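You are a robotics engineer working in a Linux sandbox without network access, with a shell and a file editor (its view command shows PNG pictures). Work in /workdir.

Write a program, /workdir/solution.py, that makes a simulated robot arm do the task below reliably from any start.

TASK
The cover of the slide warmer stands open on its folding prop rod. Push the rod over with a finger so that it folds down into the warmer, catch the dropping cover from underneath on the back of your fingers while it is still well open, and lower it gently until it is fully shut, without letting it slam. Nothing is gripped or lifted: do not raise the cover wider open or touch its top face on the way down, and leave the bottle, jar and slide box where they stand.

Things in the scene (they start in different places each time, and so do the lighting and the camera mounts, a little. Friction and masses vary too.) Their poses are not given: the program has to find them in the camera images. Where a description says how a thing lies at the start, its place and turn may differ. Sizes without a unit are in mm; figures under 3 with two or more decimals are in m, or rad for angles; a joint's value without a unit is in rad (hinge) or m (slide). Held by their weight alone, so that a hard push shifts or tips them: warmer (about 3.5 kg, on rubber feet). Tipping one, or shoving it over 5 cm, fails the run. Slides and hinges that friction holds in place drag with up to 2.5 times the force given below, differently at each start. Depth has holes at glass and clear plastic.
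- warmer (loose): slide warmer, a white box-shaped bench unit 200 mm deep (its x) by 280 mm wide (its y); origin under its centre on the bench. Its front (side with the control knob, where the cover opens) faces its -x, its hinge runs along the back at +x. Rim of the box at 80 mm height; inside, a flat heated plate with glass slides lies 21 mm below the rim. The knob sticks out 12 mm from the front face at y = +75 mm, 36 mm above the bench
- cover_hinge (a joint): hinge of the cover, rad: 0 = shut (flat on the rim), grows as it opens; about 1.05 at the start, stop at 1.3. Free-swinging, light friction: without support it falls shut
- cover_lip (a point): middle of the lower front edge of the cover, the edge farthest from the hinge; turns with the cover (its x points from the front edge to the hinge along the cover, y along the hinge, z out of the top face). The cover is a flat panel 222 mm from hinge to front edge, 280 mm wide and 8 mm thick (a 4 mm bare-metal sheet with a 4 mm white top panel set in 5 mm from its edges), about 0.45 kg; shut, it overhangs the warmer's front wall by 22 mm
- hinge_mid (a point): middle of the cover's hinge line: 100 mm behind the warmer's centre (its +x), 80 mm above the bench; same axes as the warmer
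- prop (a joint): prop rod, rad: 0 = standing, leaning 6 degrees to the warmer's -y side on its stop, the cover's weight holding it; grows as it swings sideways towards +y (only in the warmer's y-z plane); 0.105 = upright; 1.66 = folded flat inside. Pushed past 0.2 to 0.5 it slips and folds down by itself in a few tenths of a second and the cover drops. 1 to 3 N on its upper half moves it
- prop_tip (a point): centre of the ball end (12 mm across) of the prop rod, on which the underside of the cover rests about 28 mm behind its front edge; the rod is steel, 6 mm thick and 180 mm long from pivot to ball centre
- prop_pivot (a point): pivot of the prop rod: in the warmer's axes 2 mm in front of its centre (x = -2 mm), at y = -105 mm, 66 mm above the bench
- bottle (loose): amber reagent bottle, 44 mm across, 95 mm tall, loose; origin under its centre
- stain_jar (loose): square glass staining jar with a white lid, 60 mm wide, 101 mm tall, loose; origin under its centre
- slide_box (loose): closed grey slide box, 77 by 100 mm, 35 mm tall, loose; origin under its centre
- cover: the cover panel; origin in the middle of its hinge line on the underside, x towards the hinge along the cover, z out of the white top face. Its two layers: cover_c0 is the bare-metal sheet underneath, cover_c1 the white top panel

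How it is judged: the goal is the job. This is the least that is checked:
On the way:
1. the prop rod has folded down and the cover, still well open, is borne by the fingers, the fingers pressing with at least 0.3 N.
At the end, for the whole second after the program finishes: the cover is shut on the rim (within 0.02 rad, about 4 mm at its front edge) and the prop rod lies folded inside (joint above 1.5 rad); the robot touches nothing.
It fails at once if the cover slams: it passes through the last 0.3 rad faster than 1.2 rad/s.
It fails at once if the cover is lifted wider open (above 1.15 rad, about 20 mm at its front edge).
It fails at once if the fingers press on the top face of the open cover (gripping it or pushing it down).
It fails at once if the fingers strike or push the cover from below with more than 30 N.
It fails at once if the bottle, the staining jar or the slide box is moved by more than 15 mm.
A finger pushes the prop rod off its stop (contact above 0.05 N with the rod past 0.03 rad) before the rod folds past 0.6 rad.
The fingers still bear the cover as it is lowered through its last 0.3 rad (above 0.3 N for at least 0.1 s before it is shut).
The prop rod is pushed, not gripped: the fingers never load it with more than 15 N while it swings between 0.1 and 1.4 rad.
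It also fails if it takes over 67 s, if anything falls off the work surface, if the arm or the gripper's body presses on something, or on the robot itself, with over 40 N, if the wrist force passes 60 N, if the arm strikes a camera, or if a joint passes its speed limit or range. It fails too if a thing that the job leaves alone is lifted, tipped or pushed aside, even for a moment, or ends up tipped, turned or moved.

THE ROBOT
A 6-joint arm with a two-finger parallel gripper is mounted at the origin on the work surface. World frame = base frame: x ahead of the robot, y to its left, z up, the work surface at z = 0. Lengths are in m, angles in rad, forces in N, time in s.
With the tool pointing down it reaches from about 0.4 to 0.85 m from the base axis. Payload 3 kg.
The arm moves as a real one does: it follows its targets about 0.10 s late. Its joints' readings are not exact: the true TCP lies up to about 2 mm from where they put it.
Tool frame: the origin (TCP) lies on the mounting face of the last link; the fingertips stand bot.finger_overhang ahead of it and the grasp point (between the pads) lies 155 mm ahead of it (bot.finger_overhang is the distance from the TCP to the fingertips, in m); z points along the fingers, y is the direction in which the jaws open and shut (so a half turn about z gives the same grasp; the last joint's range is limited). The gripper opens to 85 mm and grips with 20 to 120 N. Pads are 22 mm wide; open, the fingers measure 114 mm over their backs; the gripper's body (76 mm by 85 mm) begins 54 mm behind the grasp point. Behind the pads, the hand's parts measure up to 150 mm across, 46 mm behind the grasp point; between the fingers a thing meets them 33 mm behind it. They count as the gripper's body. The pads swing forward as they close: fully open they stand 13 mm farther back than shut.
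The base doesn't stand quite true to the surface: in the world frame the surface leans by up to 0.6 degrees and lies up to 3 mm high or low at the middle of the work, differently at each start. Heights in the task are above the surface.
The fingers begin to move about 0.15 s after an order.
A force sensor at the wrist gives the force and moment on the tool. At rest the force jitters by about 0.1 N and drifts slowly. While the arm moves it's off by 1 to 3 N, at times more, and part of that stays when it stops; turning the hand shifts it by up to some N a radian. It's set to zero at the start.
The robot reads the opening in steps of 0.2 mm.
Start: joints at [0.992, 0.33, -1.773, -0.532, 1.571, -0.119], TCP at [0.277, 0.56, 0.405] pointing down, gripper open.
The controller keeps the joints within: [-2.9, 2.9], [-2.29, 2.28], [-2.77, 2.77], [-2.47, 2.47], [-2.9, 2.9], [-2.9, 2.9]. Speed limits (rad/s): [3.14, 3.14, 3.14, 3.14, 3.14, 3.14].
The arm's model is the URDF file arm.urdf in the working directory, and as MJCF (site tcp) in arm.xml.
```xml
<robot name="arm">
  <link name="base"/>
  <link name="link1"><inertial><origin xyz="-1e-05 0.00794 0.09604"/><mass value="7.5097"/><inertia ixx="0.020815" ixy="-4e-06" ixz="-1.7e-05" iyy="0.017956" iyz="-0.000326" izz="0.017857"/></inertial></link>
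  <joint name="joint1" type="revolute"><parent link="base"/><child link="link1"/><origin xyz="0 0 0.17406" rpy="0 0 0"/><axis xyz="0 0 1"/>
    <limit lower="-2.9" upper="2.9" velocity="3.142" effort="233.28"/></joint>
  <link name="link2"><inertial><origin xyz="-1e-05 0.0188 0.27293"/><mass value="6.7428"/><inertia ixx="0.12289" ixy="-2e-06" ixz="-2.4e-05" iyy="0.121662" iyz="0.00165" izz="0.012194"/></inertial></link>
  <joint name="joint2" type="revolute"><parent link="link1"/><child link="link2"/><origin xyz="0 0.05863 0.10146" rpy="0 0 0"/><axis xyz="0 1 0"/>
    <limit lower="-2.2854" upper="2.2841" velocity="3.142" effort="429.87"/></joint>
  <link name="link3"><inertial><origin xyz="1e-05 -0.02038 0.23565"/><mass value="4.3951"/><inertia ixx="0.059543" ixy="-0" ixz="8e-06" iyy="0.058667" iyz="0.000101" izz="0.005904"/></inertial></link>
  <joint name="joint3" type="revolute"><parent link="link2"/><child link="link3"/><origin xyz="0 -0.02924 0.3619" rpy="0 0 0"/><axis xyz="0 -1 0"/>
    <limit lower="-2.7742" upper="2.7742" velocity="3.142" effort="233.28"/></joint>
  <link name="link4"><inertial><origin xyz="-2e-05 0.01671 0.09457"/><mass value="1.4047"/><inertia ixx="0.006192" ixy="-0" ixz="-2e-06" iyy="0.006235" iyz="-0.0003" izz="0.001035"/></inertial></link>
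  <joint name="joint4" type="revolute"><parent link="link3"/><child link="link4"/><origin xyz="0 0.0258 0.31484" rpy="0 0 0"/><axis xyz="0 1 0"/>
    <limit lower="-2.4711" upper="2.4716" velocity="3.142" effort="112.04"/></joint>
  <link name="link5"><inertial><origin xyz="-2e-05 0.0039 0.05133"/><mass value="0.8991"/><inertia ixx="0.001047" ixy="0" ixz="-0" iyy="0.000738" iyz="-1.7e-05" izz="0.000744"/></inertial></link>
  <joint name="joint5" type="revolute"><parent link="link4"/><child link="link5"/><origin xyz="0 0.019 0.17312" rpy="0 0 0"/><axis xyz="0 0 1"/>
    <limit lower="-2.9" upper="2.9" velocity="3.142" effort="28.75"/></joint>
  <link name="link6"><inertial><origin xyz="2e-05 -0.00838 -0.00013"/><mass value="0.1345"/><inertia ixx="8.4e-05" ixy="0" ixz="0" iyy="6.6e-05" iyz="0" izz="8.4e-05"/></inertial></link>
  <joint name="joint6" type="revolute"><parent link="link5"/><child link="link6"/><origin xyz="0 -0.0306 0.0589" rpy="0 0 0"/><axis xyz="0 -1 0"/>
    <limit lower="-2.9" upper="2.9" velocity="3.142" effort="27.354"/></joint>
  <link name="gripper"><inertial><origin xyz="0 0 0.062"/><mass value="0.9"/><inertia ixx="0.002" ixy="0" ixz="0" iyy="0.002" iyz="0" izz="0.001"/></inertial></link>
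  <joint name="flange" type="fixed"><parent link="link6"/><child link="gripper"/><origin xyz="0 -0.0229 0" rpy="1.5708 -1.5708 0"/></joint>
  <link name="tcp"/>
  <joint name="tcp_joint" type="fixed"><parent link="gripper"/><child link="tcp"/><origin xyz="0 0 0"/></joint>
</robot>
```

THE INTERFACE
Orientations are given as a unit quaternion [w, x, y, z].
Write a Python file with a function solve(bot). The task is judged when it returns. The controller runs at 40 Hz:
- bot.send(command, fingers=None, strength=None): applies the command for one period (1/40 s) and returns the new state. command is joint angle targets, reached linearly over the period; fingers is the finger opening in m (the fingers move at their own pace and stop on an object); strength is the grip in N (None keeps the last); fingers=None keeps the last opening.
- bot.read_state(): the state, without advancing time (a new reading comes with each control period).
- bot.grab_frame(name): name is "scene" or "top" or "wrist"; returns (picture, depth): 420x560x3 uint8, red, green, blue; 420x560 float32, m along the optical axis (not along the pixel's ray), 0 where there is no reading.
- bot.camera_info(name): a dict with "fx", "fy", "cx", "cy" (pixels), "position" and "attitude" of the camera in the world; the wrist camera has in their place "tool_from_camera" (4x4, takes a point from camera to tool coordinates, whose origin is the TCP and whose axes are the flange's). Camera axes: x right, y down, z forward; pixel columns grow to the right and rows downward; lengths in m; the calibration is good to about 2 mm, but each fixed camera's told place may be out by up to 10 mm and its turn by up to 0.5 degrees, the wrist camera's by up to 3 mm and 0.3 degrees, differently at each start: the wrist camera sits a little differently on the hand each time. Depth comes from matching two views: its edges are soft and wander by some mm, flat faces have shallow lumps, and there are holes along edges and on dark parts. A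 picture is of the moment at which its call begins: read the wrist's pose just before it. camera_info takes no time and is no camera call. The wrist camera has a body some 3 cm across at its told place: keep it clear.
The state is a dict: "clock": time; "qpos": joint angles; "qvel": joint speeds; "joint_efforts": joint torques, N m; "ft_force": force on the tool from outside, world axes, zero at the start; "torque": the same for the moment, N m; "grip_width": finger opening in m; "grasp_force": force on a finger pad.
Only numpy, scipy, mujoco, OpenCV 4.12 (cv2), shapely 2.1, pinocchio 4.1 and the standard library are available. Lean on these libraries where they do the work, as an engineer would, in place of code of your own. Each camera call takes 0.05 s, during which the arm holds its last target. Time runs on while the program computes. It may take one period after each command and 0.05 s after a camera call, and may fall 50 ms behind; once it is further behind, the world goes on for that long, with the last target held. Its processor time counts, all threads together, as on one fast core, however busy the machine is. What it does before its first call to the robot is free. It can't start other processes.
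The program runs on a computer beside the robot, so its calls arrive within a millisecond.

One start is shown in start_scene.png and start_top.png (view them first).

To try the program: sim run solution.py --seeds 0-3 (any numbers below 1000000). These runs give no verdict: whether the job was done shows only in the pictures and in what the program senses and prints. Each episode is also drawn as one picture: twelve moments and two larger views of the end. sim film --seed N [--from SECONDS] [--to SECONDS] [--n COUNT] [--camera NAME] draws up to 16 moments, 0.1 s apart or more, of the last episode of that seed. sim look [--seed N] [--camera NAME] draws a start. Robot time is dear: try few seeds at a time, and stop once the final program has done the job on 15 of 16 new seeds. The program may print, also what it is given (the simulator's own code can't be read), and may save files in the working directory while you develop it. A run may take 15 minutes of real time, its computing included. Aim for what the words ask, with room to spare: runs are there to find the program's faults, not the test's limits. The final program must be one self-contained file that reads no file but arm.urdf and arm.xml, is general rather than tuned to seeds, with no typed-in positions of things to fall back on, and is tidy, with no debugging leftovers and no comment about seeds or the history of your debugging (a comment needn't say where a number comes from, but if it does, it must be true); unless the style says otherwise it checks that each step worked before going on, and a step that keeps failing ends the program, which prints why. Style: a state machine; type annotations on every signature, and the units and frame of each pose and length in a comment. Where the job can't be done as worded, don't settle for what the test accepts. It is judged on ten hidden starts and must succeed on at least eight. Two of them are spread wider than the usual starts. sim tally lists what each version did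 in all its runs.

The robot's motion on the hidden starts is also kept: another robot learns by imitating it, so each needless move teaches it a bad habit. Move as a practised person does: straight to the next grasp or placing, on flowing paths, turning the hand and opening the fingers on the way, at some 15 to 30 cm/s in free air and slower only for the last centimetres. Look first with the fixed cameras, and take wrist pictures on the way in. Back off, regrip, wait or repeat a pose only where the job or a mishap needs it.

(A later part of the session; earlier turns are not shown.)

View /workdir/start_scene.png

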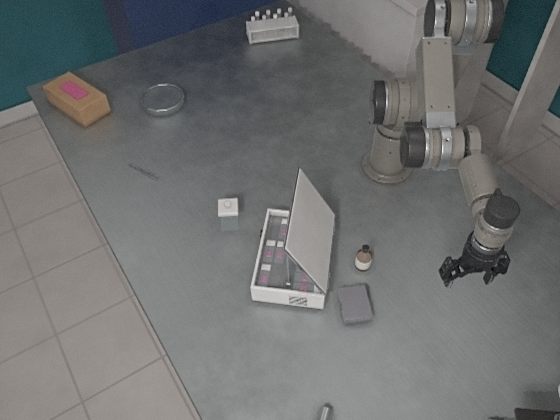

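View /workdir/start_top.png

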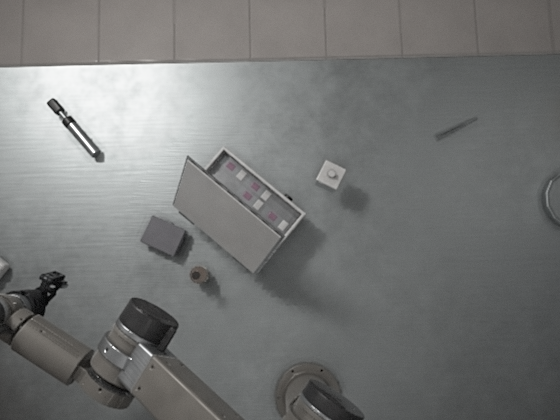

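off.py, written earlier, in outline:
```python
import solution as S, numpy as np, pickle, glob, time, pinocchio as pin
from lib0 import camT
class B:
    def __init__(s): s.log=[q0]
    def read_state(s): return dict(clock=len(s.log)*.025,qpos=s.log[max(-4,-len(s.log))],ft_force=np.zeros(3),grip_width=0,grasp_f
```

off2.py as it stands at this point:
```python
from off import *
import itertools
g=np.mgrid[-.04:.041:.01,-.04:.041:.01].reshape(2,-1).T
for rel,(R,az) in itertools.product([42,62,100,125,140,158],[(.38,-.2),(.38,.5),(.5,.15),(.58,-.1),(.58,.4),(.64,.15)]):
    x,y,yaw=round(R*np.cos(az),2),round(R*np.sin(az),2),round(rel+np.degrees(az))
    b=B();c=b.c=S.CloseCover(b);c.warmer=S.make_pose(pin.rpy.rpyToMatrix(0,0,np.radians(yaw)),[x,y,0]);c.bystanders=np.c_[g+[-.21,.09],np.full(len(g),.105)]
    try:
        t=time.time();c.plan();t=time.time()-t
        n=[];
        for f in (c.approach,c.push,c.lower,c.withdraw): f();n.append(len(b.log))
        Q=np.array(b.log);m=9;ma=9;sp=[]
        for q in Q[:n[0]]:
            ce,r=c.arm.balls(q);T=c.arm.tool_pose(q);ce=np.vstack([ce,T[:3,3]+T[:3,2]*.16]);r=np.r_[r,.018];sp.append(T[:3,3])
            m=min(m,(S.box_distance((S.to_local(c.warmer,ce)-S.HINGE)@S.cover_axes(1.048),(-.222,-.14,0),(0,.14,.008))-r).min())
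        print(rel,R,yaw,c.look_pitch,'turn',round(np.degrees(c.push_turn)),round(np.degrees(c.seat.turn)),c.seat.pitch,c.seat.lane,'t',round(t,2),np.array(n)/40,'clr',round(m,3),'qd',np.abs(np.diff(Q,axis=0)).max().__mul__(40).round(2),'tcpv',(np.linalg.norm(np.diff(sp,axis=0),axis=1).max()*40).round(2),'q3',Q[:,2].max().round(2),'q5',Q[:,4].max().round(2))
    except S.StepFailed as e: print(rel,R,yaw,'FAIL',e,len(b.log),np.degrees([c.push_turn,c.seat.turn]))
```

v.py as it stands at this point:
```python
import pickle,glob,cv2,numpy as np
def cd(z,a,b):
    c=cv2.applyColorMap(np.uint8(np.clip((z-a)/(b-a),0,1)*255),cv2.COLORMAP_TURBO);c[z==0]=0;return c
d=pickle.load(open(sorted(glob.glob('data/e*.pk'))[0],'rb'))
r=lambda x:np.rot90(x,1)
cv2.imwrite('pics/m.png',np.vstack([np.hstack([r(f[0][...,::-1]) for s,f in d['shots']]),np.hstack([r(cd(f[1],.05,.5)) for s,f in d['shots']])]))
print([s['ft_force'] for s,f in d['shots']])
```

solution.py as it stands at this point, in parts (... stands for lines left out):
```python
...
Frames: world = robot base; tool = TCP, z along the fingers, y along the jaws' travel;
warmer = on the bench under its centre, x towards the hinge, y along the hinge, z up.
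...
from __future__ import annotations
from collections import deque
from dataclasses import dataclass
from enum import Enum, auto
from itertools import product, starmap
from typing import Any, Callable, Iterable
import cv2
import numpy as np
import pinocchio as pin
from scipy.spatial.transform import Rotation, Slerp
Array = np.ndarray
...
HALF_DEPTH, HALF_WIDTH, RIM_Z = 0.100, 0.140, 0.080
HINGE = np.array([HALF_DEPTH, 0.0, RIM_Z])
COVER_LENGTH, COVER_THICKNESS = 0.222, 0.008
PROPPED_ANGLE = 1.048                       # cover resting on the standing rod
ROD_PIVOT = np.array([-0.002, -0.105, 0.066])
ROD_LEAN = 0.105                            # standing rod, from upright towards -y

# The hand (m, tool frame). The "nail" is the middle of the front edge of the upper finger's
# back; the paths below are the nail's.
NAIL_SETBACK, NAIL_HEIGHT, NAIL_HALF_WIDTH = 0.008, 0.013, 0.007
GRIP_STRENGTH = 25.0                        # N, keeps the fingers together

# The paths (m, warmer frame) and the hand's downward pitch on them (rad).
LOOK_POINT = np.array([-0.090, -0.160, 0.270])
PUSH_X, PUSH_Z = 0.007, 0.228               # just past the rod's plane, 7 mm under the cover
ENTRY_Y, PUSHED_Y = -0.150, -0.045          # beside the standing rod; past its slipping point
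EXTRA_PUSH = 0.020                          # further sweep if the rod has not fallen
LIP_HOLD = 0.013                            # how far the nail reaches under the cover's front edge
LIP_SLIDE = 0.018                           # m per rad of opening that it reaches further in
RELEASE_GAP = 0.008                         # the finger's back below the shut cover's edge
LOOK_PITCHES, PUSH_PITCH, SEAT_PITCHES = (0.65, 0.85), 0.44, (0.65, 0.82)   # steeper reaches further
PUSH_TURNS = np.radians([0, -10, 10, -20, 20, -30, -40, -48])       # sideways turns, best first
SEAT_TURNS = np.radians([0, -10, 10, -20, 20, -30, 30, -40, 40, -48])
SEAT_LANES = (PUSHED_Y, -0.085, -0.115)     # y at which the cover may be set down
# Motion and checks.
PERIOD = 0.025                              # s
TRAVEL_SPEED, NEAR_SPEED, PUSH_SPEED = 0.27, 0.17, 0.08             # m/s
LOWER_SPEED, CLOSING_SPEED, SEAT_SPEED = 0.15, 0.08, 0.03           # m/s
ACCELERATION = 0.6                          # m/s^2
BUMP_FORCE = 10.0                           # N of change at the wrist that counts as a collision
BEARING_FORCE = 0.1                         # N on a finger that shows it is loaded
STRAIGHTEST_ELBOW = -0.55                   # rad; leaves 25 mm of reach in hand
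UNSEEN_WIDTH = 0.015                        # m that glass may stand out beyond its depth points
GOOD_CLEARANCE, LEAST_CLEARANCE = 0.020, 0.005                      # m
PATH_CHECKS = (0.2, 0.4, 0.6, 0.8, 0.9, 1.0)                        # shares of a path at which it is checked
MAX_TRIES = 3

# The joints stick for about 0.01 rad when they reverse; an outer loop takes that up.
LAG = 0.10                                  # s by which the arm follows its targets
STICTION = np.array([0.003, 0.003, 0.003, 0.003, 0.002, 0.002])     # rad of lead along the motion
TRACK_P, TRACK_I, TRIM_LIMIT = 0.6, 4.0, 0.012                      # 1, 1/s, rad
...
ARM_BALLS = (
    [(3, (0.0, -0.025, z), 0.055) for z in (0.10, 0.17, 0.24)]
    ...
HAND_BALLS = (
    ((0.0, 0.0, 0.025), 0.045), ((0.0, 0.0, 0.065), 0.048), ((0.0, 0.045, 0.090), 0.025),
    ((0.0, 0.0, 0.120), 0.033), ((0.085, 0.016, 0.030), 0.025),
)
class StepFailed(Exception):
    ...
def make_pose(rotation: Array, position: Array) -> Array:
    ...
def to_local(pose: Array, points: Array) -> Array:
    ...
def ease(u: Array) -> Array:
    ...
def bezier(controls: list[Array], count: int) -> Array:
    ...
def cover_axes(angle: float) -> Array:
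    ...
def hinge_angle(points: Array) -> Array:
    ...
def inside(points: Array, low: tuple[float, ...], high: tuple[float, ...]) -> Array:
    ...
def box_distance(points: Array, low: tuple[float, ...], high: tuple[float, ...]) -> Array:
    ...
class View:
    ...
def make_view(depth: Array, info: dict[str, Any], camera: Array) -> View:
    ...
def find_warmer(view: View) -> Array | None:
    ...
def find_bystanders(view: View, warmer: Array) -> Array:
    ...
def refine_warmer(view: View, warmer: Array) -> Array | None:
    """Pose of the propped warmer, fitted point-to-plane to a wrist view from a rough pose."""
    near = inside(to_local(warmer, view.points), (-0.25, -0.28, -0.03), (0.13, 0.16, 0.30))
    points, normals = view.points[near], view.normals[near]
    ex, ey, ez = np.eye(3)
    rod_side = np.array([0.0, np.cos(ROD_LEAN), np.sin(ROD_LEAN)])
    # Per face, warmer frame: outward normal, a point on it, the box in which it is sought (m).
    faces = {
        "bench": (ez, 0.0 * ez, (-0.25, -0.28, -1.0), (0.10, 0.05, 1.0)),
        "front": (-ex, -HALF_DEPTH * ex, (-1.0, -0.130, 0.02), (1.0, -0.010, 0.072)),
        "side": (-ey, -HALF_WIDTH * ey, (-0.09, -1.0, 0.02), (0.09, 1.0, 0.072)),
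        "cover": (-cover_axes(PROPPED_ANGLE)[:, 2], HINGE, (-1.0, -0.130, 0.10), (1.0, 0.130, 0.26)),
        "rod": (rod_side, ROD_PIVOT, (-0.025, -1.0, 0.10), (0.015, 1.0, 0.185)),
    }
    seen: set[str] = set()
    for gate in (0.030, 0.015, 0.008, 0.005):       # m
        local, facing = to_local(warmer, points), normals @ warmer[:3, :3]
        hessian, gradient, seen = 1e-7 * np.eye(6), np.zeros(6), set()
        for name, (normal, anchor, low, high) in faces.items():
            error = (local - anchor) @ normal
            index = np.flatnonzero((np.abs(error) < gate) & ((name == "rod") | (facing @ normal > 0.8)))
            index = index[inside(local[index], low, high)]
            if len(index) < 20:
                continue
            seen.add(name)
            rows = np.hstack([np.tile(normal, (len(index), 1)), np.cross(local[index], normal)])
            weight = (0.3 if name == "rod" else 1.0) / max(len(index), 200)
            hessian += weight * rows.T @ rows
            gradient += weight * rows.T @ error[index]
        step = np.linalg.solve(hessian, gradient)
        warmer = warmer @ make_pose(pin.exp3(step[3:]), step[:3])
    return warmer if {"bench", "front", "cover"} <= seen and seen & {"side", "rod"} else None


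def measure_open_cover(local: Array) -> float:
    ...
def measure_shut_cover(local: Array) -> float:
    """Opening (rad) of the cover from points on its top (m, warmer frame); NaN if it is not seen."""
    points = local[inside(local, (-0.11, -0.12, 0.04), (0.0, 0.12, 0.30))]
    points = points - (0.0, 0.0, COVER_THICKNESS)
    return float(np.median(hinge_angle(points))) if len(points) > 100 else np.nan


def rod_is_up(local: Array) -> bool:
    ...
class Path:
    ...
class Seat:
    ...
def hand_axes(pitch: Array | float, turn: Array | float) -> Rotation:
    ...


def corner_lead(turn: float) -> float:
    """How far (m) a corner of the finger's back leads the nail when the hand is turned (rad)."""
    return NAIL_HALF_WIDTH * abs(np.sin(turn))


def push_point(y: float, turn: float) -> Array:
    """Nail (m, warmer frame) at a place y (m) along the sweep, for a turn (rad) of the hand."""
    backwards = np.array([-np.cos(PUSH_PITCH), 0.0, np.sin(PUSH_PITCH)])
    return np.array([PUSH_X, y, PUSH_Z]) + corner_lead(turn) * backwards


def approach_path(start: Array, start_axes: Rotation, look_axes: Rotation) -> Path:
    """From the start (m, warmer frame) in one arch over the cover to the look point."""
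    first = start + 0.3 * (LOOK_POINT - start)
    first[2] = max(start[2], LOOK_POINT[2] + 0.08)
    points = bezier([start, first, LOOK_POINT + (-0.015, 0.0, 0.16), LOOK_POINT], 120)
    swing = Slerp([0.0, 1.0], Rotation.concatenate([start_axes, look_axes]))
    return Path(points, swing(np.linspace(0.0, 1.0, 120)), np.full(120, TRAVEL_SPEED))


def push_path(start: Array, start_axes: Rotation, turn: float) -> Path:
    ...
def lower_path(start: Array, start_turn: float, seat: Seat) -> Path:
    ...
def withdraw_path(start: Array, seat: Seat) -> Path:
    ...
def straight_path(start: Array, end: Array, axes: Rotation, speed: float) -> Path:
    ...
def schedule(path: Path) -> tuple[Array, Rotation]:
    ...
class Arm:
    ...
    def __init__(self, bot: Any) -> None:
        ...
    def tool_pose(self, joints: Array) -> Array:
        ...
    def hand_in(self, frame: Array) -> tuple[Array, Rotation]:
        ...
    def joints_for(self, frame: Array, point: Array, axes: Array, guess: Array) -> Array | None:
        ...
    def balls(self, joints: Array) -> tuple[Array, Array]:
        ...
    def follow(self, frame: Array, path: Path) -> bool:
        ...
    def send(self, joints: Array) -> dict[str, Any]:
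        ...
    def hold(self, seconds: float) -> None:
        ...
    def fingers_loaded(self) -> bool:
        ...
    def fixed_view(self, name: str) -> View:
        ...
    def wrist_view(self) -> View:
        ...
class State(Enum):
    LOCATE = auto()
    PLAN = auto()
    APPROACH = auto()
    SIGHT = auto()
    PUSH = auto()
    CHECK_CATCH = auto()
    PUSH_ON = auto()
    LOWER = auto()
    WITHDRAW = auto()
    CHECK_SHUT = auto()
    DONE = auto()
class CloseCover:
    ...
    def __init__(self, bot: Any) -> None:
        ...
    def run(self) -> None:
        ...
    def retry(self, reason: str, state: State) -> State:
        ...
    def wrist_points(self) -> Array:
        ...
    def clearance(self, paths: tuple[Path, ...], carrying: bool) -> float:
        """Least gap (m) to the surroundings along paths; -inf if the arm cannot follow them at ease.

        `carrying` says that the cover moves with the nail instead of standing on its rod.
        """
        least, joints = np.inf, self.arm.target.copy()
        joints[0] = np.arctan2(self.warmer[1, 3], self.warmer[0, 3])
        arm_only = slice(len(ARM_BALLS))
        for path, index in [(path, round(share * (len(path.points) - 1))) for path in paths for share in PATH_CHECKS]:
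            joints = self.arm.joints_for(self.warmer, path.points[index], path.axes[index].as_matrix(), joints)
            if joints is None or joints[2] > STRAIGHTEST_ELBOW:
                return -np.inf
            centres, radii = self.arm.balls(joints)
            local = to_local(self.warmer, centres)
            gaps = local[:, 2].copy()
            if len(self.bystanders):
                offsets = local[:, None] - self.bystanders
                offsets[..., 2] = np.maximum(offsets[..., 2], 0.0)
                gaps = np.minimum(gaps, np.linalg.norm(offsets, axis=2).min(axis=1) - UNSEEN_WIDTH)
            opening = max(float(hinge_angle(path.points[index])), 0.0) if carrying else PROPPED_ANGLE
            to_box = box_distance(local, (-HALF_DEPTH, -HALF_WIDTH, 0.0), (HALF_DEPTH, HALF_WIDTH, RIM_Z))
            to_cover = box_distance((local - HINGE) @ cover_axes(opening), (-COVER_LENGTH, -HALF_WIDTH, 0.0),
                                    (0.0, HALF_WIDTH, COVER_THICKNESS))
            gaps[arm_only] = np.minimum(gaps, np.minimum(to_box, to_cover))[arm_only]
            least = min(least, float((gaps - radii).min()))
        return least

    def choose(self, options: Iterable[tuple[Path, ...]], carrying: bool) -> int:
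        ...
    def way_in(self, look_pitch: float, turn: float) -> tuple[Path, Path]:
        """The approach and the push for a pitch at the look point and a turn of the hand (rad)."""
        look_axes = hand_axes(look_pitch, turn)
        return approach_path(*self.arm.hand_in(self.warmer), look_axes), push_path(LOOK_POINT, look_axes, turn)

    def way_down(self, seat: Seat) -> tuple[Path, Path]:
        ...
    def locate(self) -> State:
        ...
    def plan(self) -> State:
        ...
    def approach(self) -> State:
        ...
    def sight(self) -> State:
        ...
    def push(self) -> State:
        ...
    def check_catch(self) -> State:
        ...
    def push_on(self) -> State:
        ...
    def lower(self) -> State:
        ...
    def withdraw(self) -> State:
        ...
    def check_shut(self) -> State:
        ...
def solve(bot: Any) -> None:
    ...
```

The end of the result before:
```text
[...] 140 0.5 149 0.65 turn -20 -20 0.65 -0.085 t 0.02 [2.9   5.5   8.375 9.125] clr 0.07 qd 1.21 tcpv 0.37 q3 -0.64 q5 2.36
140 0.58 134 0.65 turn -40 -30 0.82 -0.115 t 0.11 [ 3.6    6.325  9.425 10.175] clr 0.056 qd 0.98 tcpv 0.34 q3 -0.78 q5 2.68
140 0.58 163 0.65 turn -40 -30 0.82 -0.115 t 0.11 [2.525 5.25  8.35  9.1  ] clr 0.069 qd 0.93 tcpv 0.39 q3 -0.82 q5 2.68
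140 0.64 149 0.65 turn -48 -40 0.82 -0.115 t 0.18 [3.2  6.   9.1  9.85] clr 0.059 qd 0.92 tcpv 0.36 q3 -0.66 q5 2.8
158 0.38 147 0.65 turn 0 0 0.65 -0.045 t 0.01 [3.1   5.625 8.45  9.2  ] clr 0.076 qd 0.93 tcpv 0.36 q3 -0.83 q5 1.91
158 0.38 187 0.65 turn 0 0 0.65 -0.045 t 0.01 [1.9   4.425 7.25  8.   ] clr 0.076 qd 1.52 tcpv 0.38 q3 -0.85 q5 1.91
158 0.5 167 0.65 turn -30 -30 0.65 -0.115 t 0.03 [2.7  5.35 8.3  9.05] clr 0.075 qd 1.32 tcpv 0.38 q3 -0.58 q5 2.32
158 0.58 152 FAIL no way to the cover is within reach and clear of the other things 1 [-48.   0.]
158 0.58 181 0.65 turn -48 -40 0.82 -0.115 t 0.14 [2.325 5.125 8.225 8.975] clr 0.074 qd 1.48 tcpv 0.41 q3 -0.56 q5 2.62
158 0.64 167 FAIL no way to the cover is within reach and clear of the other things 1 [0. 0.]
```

```bash
cd /workdir; python3 - <<'E'
s=open('solution.py').read()
def R(a,b):
    global s
    assert s.count(a)==1,a
    s=s.replace(a,b)
R("STRAIGHTEST_ELBOW = -0.55                   # rad; leaves 25 mm of reach in hand","ARM_SPAN, REACH_RESERVE = 0.677, 0.005      # m: upper arm plus forearm; what is never used of it")
R("if joints is None or joints[2] > STRAIGHTEST_ELBOW:","if joints is None:")
R("            least = min(least, float((gaps - radii).min()))","            spare_reach = ARM_SPAN * (1.0 - np.cos(joints[2] / 2.0)) - REACH_RESERVE\n            least = min(least, spare_reach, float((gaps - radii).min()))")
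R("Least gap (m) to the surroundings along paths; -inf if the arm cannot follow them at ease.","Least gap (m) along paths to the surroundings or the end of the arm's reach; -inf beyond it.")
open('solution.py','w').write(s)
s=open('dbg_tail.py').read()
s=s.replace("    _pk.dump","""    A=c.arm;t=np.array([x[2]['clock'] for x in s.log]);C=np.array([x[1] for x in s.log]);N=np.array([x[0] for x in s.log]);G=np.array([x[2]['grasp_force'] for x in s.log])
    def nail(q): T=np.linalg.inv(W)@A.tool_pose(q); return T[:3,3]+T[:3,:3]@A.nail
    P=np.array([nail(x[2]['qpos']) for x in s.log]);E=np.array([nail(np.array([np.interp(k-.1,t,cc) for cc in C.T])) for k in t])-P
    lo=N=='LOWER';pu=N=='PUSH';th=hinge_angle(P)
    if lo.any():
        last=np.flatnonzero(lo&(G>.05))[-1];first=np.flatnonzero(pu&(G>.02))[0];late=lo&(th<.3)&(np.arange(len(t))<=last)
        print('first touch',(P[first]*1e3).round(),'pushG',G[pu].max().round(1),'rodticks',(pu&(G>.03)&(P[:,1]<-.1)).sum(),'seat at',(P[last]*1e3).round(1),'end z',(P[lo][-1,2]*1e3).round(),'G lower',G[lo][:last-np.flatnonzero(lo)[0]].min().round(2),G[lo].max().round(2),'G other',G[~lo&~pu&(N!='CHECK_CATCH')].max().round(2),'xerr',(E[late,0].min()*1e3).round(1),(E[late,0].max()*1e3).round(1),'w',(-np.gradient(th,t)[late]).max().round(2))
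    _pk.dump""")
open('dbg_tail.py','w').write(s)
E
cat solution.py dbg_tail.py > dbg.py; for s in 9 31 42 7; do sim run dbg.py --seeds $s; done
```

```text
seed 9: stopped at 3.56 s: the program stopped with an error, or used up its computing time (3.56 s, 0.06 s of it while the program computed)
  peaks (forces smoothed over 0.04 s; joint_speed as a share of its limit): {'wrist_N': 1.45, 'joint_speed': 0.38}
  printed:
    Traceback (most recent call last):
      File "/workdir/dbg.py", line 677, in solve
        print('W',W[:3,3].round(3),round(np.degrees(np.arctan2(W[1,0],W[0,0]))),{k:(np.round(v,3) if np.ndim(v)==0 else v) for k,v in vars(c).items() if k not in('arm','warmer','bystanders','state','setbacks')},t0)
                                                                                    ~~~~~~~~^^^^^
    TypeError: unsupported operand type(s) for *: 'Seat' and 'float'
    SIGHT: the wrist picture does not match the warmer; trying again
    SIGHT: the wrist picture does not match the warmer; trying again
    Stopped in SIGHT: the wrist picture does not match the warmer
seed 9 drawn, picture: /workdir/pics/film_13_9.png
1 run
seed 31: stopped at 4.01 s: the program stopped with an error, or used up its computing time (4.01 s, 0.06 s of it while the program computed)
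  peaks (forces smoothed over 0.04 s; joint_speed as a share of its limit): {'wrist_N': 1.75, 'joint_speed': 0.29}
  printed:
    Traceback (most recent call last):
      File "/workdir/dbg.py", line 677, in solve
        print('W',W[:3,3].round(3),round(np.degrees(np.arctan2(W[1,0],W[0,0]))),{k:(np.round(v,3) if np.ndim(v)==0 else v) for k,v in vars(c).items() if k not in('arm','warmer','bystanders','state','setbacks')},t0)
                                                                                    ~~~~~~~~^^^^^
    TypeError: unsupported operand type(s) for *: 'Seat' and 'float'
    SIGHT: the wrist picture does not match the warmer; trying again
    SIGHT: the wrist picture does not match the warmer; trying again
    Stopped in SIGHT: the wrist picture does not match the warmer
seed 31 drawn, picture: /workdir/pics/film_14_31.png
1 run
seed 42: stopped at 9.15 s: the program stopped with an error, or used up its computing time (9.15 s)
  peaks (forces smoothed over 0.04 s; joint_speed as a share of its limit): {'wrist_N': 2.6, 'joint_speed': 0.33}
  printed:
    Traceback (most recent call last):
      File "/workdir/dbg.py", line 677, in solve
        print('W',W[:3,3].round(3),round(np.degrees(np.arctan2(W[1,0],W[0,0]))),{k:(np.round(v,3) if np.ndim(v)==0 else v) for k,v in vars(c).items() if k not in('arm','warmer','bystanders','state','setbacks')},t0)
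                                                                                    ~~~~~~~~^^^^^
    TypeError: unsupported operand type(s) for *: 'Seat' and 'float'
    Rod folded; cover caught at 1.02 rad
    Cover shut (0.006 rad)
seed 42 drawn, picture: /workdir/pics/film_15_42.png
1 run
seed 7: stopped at 10.20 s: the program stopped with an error, or used up its computing time (10.2 s, 0.07 s of it while the program computed)
  peaks (forces smoothed over 0.04 s; joint_speed as a share of its limit): {'wrist_N': 2.45, 'joint_speed': 0.25}
  printed:
    Traceback (most recent call last):
      File "/workdir/dbg.py", line 677, in solve
        print('W',W[:3,3].round(3),round(np.degrees(np.arctan2(W[1,0],W[0,0]))),{k:(np.round(v,3) if np.ndim(v)==0 else v) for k,v in vars(c).items() if k not in('arm','warmer','bystanders','state','setbacks')},t0)
                                                                                    ~~~~~~~~^^^^^
    TypeError: unsupported operand type(s) for *: 'Seat' and 'float'
    Rod folded; cover caught at 1.01 rad
    Cover shut (0.002 rad)
seed 7 drawn, picture: /workdir/pics/film_16_7.png
1 run
```

View /workdir/pics/film_14_31.png

View /workdir/pics/film_15_42.png

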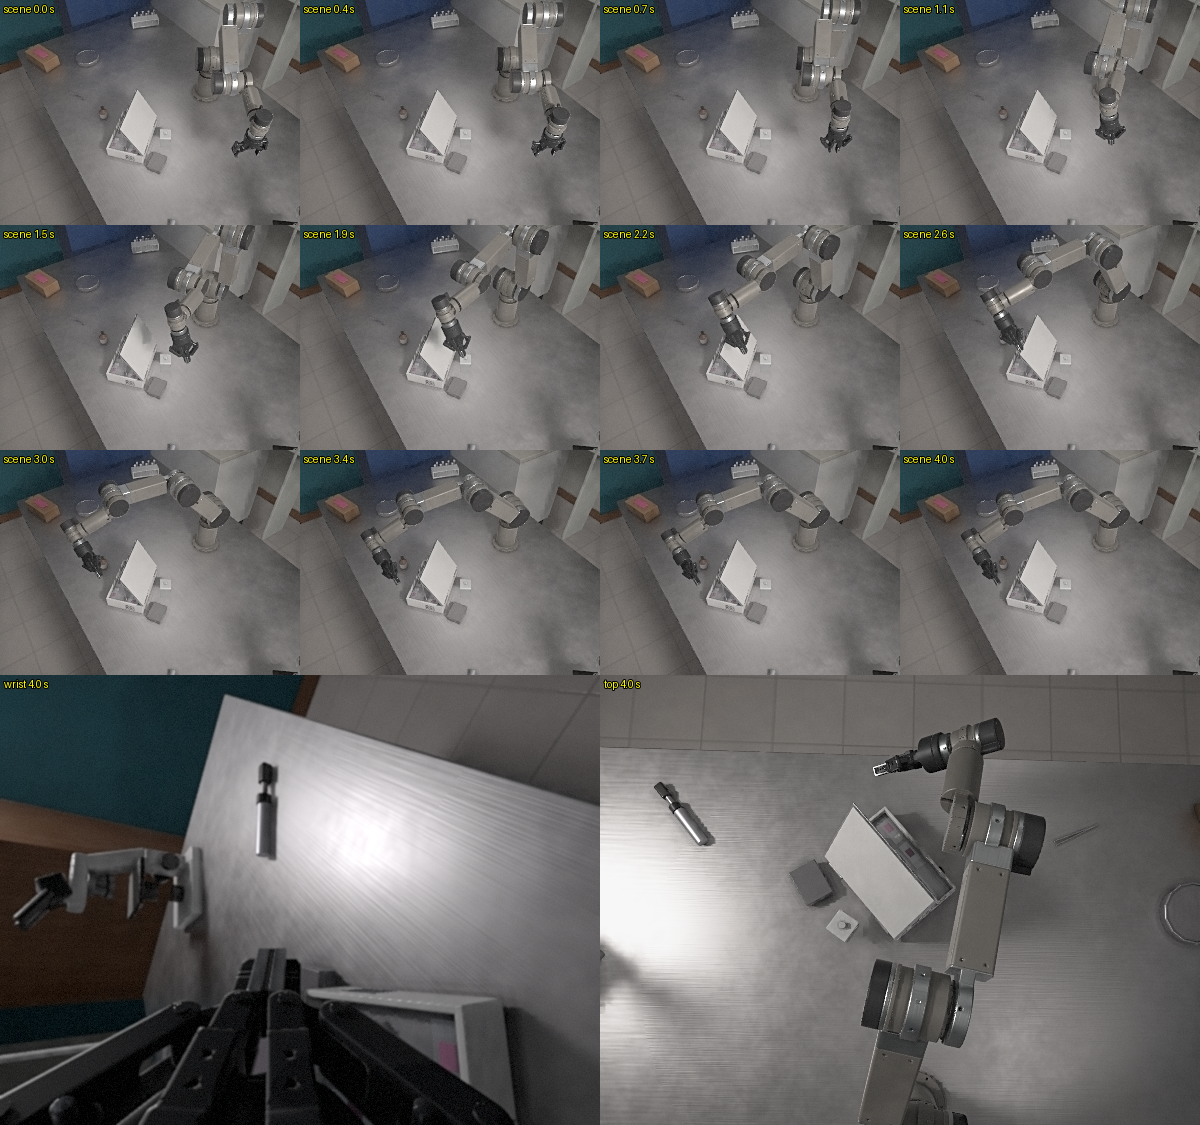

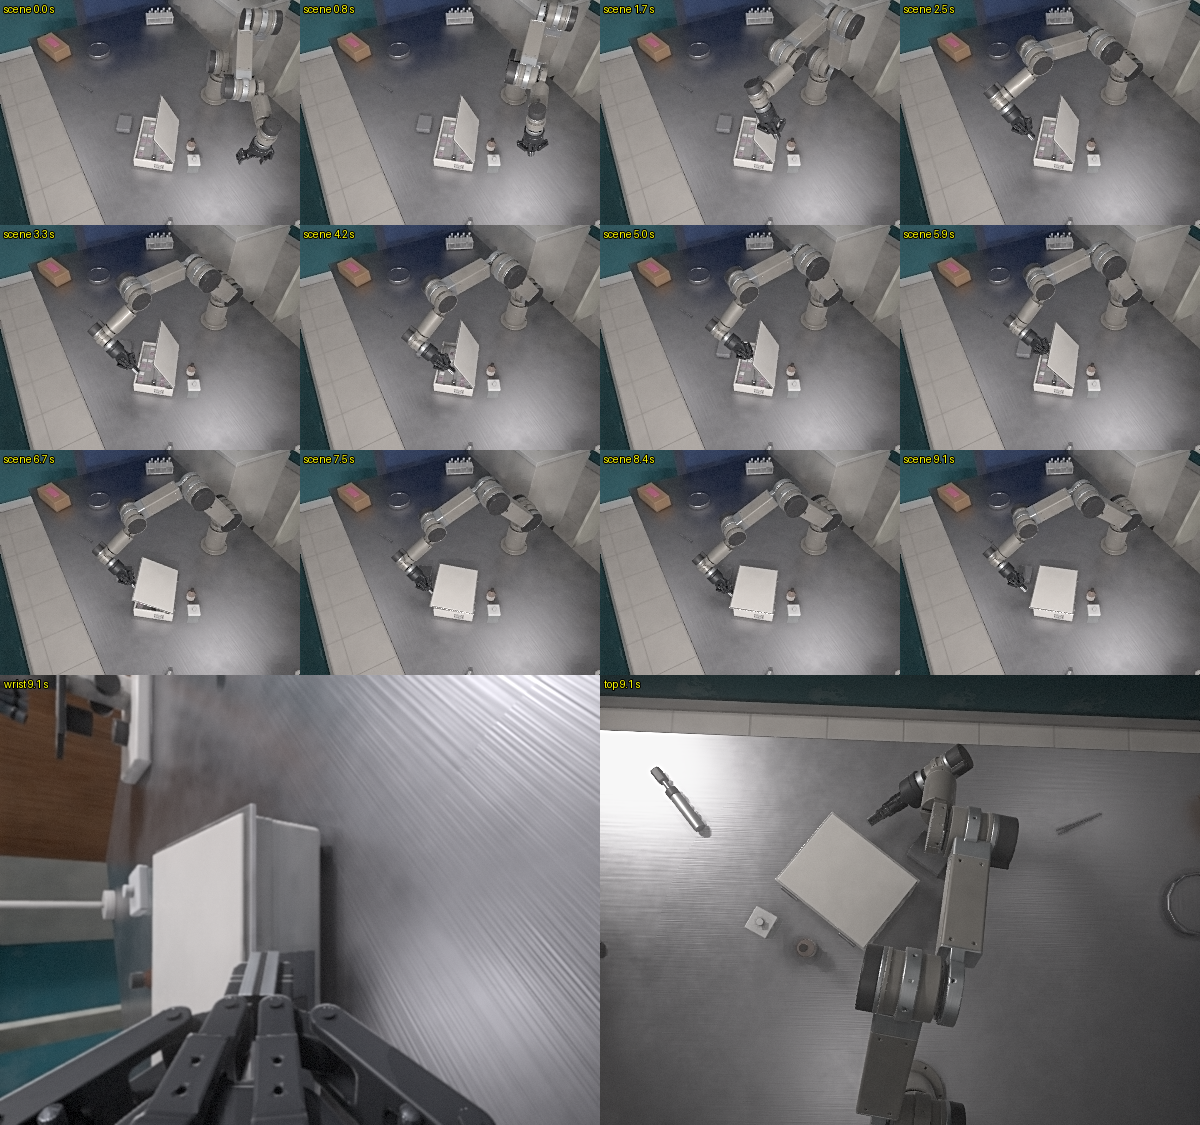

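```bash
cd /workdir; python3 - <<'E'
s=open('solution.py').read()
def R(a,b):
    global s
    assert s.count(a)==1,a
    s=s.replace(a,b)
R("-0.160, 0.270])","-0.160, 0.270])  # with the hand square to the front\nLOOK_RANGE = 0.22                           # from there to what the wrist camera should see")
R('''def push_point(''','''def look_point(turn: float) -> Array:
    """Nail (m, warmer frame) at which a hand with this turn (rad) has the rod and front in view."""
    return LOOK_POINT + (0.0, LOOK_RANGE * max(-np.sin(turn), 0.0), 0.0)


def push_point(''')
a=s.index("def approach_path");b=s.index("    swing = Slerp([0.0, 1.0], Rotation.concatenate([start_axes, look_axes]))")
s=s[:a]+'''def approach_path(start: Array, start_axes: Rotation, look: Array, look_axes: Rotation) -> Path:
    """From the start in one arch over the cover to the look point (m, warmer frame)."""
    first = start + 0.3 * (look - start)
    first[2] = max(start[2], look[2] + 0.08)
    points = bezier([start, first, look + (-0.015, 0.0, 0.16), look], 120)
'''+s[b:]
R('''        look_axes = hand_axes(look_pitch, turn)
        return approach_path(*self.arm.hand_in(self.warmer), look_axes), push_path(LOOK_POINT, look_axes, turn)''','''        look = look_point(turn), hand_axes(look_pitch, turn)
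        return approach_path(*self.arm.hand_in(self.warmer), *look), push_path(*look, turn)''')
R("(0.030, 0.015, 0.008, 0.005):","(0.030, 0.030, 0.012, 0.005):")
R("(-0.11, -0.12, 0.04), (0.0, 0.12, 0.30)","(-0.11, -0.13, 0.04), (0.0, 0.13, 0.30)")
open('solution.py','w').write(s)
s=open('dbg_tail.py').read()
s=s.replace("(np.round(v,3) if np.ndim(v)==0 else v)","(round(float(v),2) if k!='seat' else np.round(list(vars(v).values()),3).tolist())")
open('dbg_tail.py','w').write(s)
E
cat > off4.py <<'E'
from off import *
import mujoco,cv2
d=pickle.load(open(sorted(glob.glob('data/e*.pk'))[0],'rb'));info=d['wi'];z0=d['shots'][0][1][1]
mask=cv2.dilate(cv2.morphologyEx(((z0>0)&(z0<.17)).astype('u1'),cv2.MORPH_CLOSE,np.ones((25,25),'u1')),np.ones((7,7),'u1'))>0
def render(T,th,rod):
    x=f'''<mujoco><compiler angle="radian"/><worldbody><geom type="plane" size="2 2 1"/><geom type="box" pos="0 0 .03" size=".1 .14 .029"/>
<geom type="box" pos="-.097 0 .045" size=".0031 .14 .035"/><geom type="box" pos=".097 0 .045" size=".003 .14 .035"/><geom type="box" pos="0 -.137 .045" size=".1 .003 .035"/><geom type="box" pos="0 .137 .045" size=".1 .003 .035"/>
<body pos=".1 0 .08" euler="0 {th} 0"><geom type="box" pos="-.111 0 .004" size=".111 .14 .004"/></body><body pos="-.002 -.105 .066" euler="{.105-rod} 0 0"><geom type="capsule" fromto="0 0 0 0 0 .18" size=".003"/></body></worldbody></mujoco>'''
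    m=mujoco.MjModel.from_xml_string(x);dd=mujoco.MjData(m);mujoco.mj_forward(m,dd);C=T@info['tool_from_camera']
    v,u=np.mgrid[:420:2,:560:2];r=np.dstack([(u-info['cx'])/info['fx'],(v-info['cy'])/info['fy'],np.ones(u.shape)]).reshape(-1,3)@C[:3,:3].T
    g=np.zeros(1,'i4');p=C[:3,3].copy();z=np.array([mujoco.mj_ray(m,dd,p,k,None,1,-1,g) for k in r]).reshape(u.shape);z=np.maximum(z,0).repeat(2,0).repeat(2,1);z[mask]=0
    return S.make_view(z+(z>0)*rng.normal(0,.0004,z.shape),info,C),z
rng=np.random.default_rng(0);A=S.Arm(B());ims=[]
def T(p,pitch,turn): R=S.hand_axes(pitch,turn).as_matrix(); return S.make_pose(R,p-R@A.nail)
for t in np.radians([20,0,-10,-20,-30,-40,-48]):
    o=f'{np.degrees(t):.0f}';col=[]
    for lp in S.LOOK_PITCHES:
        e=[]
        for k in range(8):
            E=S.make_pose(pin.exp3(rng.uniform(-1,1,3)*[.01,.01,.04]),rng.choice([-1,1],3)*[.018,.018,.004])
            v,z=render(E@T(S.look_point(t),lp,t),1.048,0);W=S.refine_warmer(v,E)
            e.append(np.abs(W[:3,3]).max()*1e3 if W is not None else 99)
        o+=f' look {lp} {np.round(e,1)}';col.append(z)
    p=S.push_point(S.PUSHED_Y,t)
    for rod in (.55,.9,1.3,1.66):
        v,z=render(T(p,S.PUSH_PITCH,t),1.0,rod);L=v.points.reshape(-1,3);o+=f' {int(S.rod_is_up(L))}'
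    o+=f' {S.measure_open_cover(L):.2f} shut';col.append(z)
    for sp in S.SEAT_PITCHES:
      for lane in S.SEAT_LANES[::2]:
        se=S.Seat(t,sp,lane);q=S.withdraw_path(S.lower_path(p,t,se).points[-1],se).points[-1];v,z=render(T(q,sp,t),0,1.66);o+=f' {S.measure_shut_cover(v.points.reshape(-1,3)):.3f}'
    col.append(z);print(o);ims.append(np.vstack([cv2.applyColorMap(np.uint8(np.clip(z[::2,::2]/.5,0,1)*255),cv2.COLORMAP_TURBO) for z in col]))
cv2.imwrite('pics/m.png',np.hstack(ims))
E
OMP_NUM_THREADS=1 python3 off4.py;  OMP_NUM_THREADS=1 python3 off2.py | tail -18
```

View /workdir/pics/m.png

```text
20 look 0.65 [0.4 0.5 0.4 0.5 0.4 0.5 0.4 0.5] look 0.85 [0.5 0.5 0.4 0.4 0.4 0.5 0.4 0.4] 1 1 1 0 1.00 shut -0.001 -0.000 -0.000 -0.000
0 look 0.65 [0.2 0.3 0.4 0.3 0.3 0.3 0.3 0.4] look 0.85 [0.3 0.2 0.3 0.2 0.2 0.3 0.2 0.3] 1 1 1 0 1.00 shut -0.001 -0.000 -0.000 -0.000
-10 look 0.65 [0.2 0.1 0.2 0.1 0.2 0.1 0.1 0.1] look 0.85 [0.2 0.1 0.1 0.1 0.1 0.1 0.2 0.1] 1 1 1 0 1.00 shut -0.001 -0.000 -0.000 -0.000
-20 look 0.65 [ 0.1  0.1 99.   2.6 99.  99.  99.  25.4] look 0.85 [ 0.1 99.   0.2  0.1  0.1 99.   0.1 99. ] 1 1 1 0 1.00 shut -0.001 -0.000 -0.000 -0.000
-30 look 0.65 [1.  1.  1.8 1.  2.5 1.  0.9 1.9] look 0.85 [2.  0.9 1.1 1.1 0.9 2.1 0.7 1. ] 1 1 1 0 1.00 shut -0.001 -0.000 -0.000 -0.000
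-40 look 0.65 [1.3 1.3 1.2 1.3 1.2 1.4 1.1 1.1] look 0.85 [1.1 1.4 1.3 1.4 1.5 1.1 1.3 1.3] 1 1 1 0 1.00 shut -0.000 -0.000 -0.000 -0.000
-48 look 0.65 [1.7 1.7 1.6 1.5 1.3 1.3 1.3 1.3] look 0.85 [1.8 1.6 1.7 1.6 1.6 1.5 1.8 1.4] 1 1 1 0 1.00 shut -0.000 0.000 -0.000 -0.000
125 0.38 114 0.65 turn 0 0 0.65 -0.045 t 0.01 [3.475 6.    8.825 9.575] clr 0.057 qd 0.83 tcpv 0.35 q3 -1.01 q5 2.21
125 0.38 154 0.65 turn 0 0 0.65 -0.045 t 0.01 [2.2   4.725 7.55  8.3  ] clr 0.076 qd 1.05 tcpv 0.39 q3 -1.04 q5 2.21
125 0.5 134 0.65 turn -10 -10 0.65 -0.085 t 0.02 [3.05  5.675 8.55  9.3  ] clr 0.058 qd 1.05 tcpv 0.36 q3 -0.76 q5 2.37
125 0.58 119 0.65 turn -20 -20 0.65 -0.085 t 0.03 [ 3.725  6.525  9.4   10.15 ] clr 0.052 qd 1.1 tcpv 0.34 q3 -0.57 q5 2.54
125 0.58 148 0.65 turn -20 -20 0.65 -0.085 t 0.03 [2.675 5.475 8.35  9.1  ] clr 0.061 qd 1.06 tcpv 0.38 q3 -0.63 q5 2.54
125 0.64 134 0.65 turn -30 -30 0.82 -0.115 t 0.05 [ 3.325  6.35   9.45  10.2  ] clr 0.055 qd 0.92 tcpv 0.35 q3 -0.72 q5 2.68
140 0.38 129 0.65 turn 0 0 0.65 -0.045 t 0.01 [3.325 5.85  8.675 9.425] clr 0.067 qd 0.92 tcpv 0.36 q3 -0.88 q5 2.07
140 0.38 169 0.65 turn 0 0 0.65 -0.045 t 0.01 [2.05  4.575 7.4   8.15 ] clr 0.076 qd 1.25 tcpv 0.39 q3 -0.91 q5 2.08
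140 0.5 149 0.65 turn -20 -20 0.65 -0.085 t 0.03 [2.975 5.775 8.65  9.4  ] clr 0.06 qd 1.03 tcpv 0.37 q3 -0.81 q5 2.36
140 0.58 134 0.65 turn -30 -30 0.82 -0.115 t 0.05 [ 3.65   6.675  9.775 10.525] clr 0.052 qd 1.27 tcpv 0.35 q3 -0.55 q5 2.53
140 0.58 163 0.65 turn -30 -30 0.82 -0.115 t 0.05 [2.625 5.65  8.75  9.5  ] clr 0.062 qd 1.23 tcpv 0.39 q3 -0.61 q5 2.54
140 0.64 149 0.65 turn -40 -40 0.82 -0.115 t 0.2 [ 3.275  6.55   9.65  10.4  ] clr 0.056 qd 1.24 tcpv 0.36 q3 -0.62 q5 2.69
158 0.38 147 0.65 turn 0 0 0.65 -0.045 t 0.01 [3.1   5.625 8.45  9.2  ] clr 0.076 qd 0.93 tcpv 0.36 q3 -0.83 q5 1.91
158 0.38 187 0.65 turn 0 0 0.65 -0.045 t 0.01 [1.9   4.425 7.25  8.   ] clr 0.076 qd 1.52 tcpv 0.38 q3 -0.85 q5 1.91
158 0.5 167 0.65 turn -30 -30 0.65 -0.115 t 0.04 [2.925 5.95  8.9   9.65 ] clr 0.063 qd 1.22 tcpv 0.37 q3 -0.58 q5 2.32
158 0.58 152 0.85 turn -48 -40 0.82 -0.115 t 0.25 [ 3.65   7.125 10.225 10.975] clr 0.057 qd 1.15 tcpv 0.35 q3 -0.51 q5 2.61
158 0.58 181 0.85 turn -40 -40 0.82 -0.115 t 0.23 [2.6   5.875 8.975 9.725] clr 0.064 qd 1.18 tcpv 0.38 q3 -0.51 q5 2.49
158 0.64 167 FAIL no way to the cover is within reach and clear of the other things 1 [0. 0.]
```

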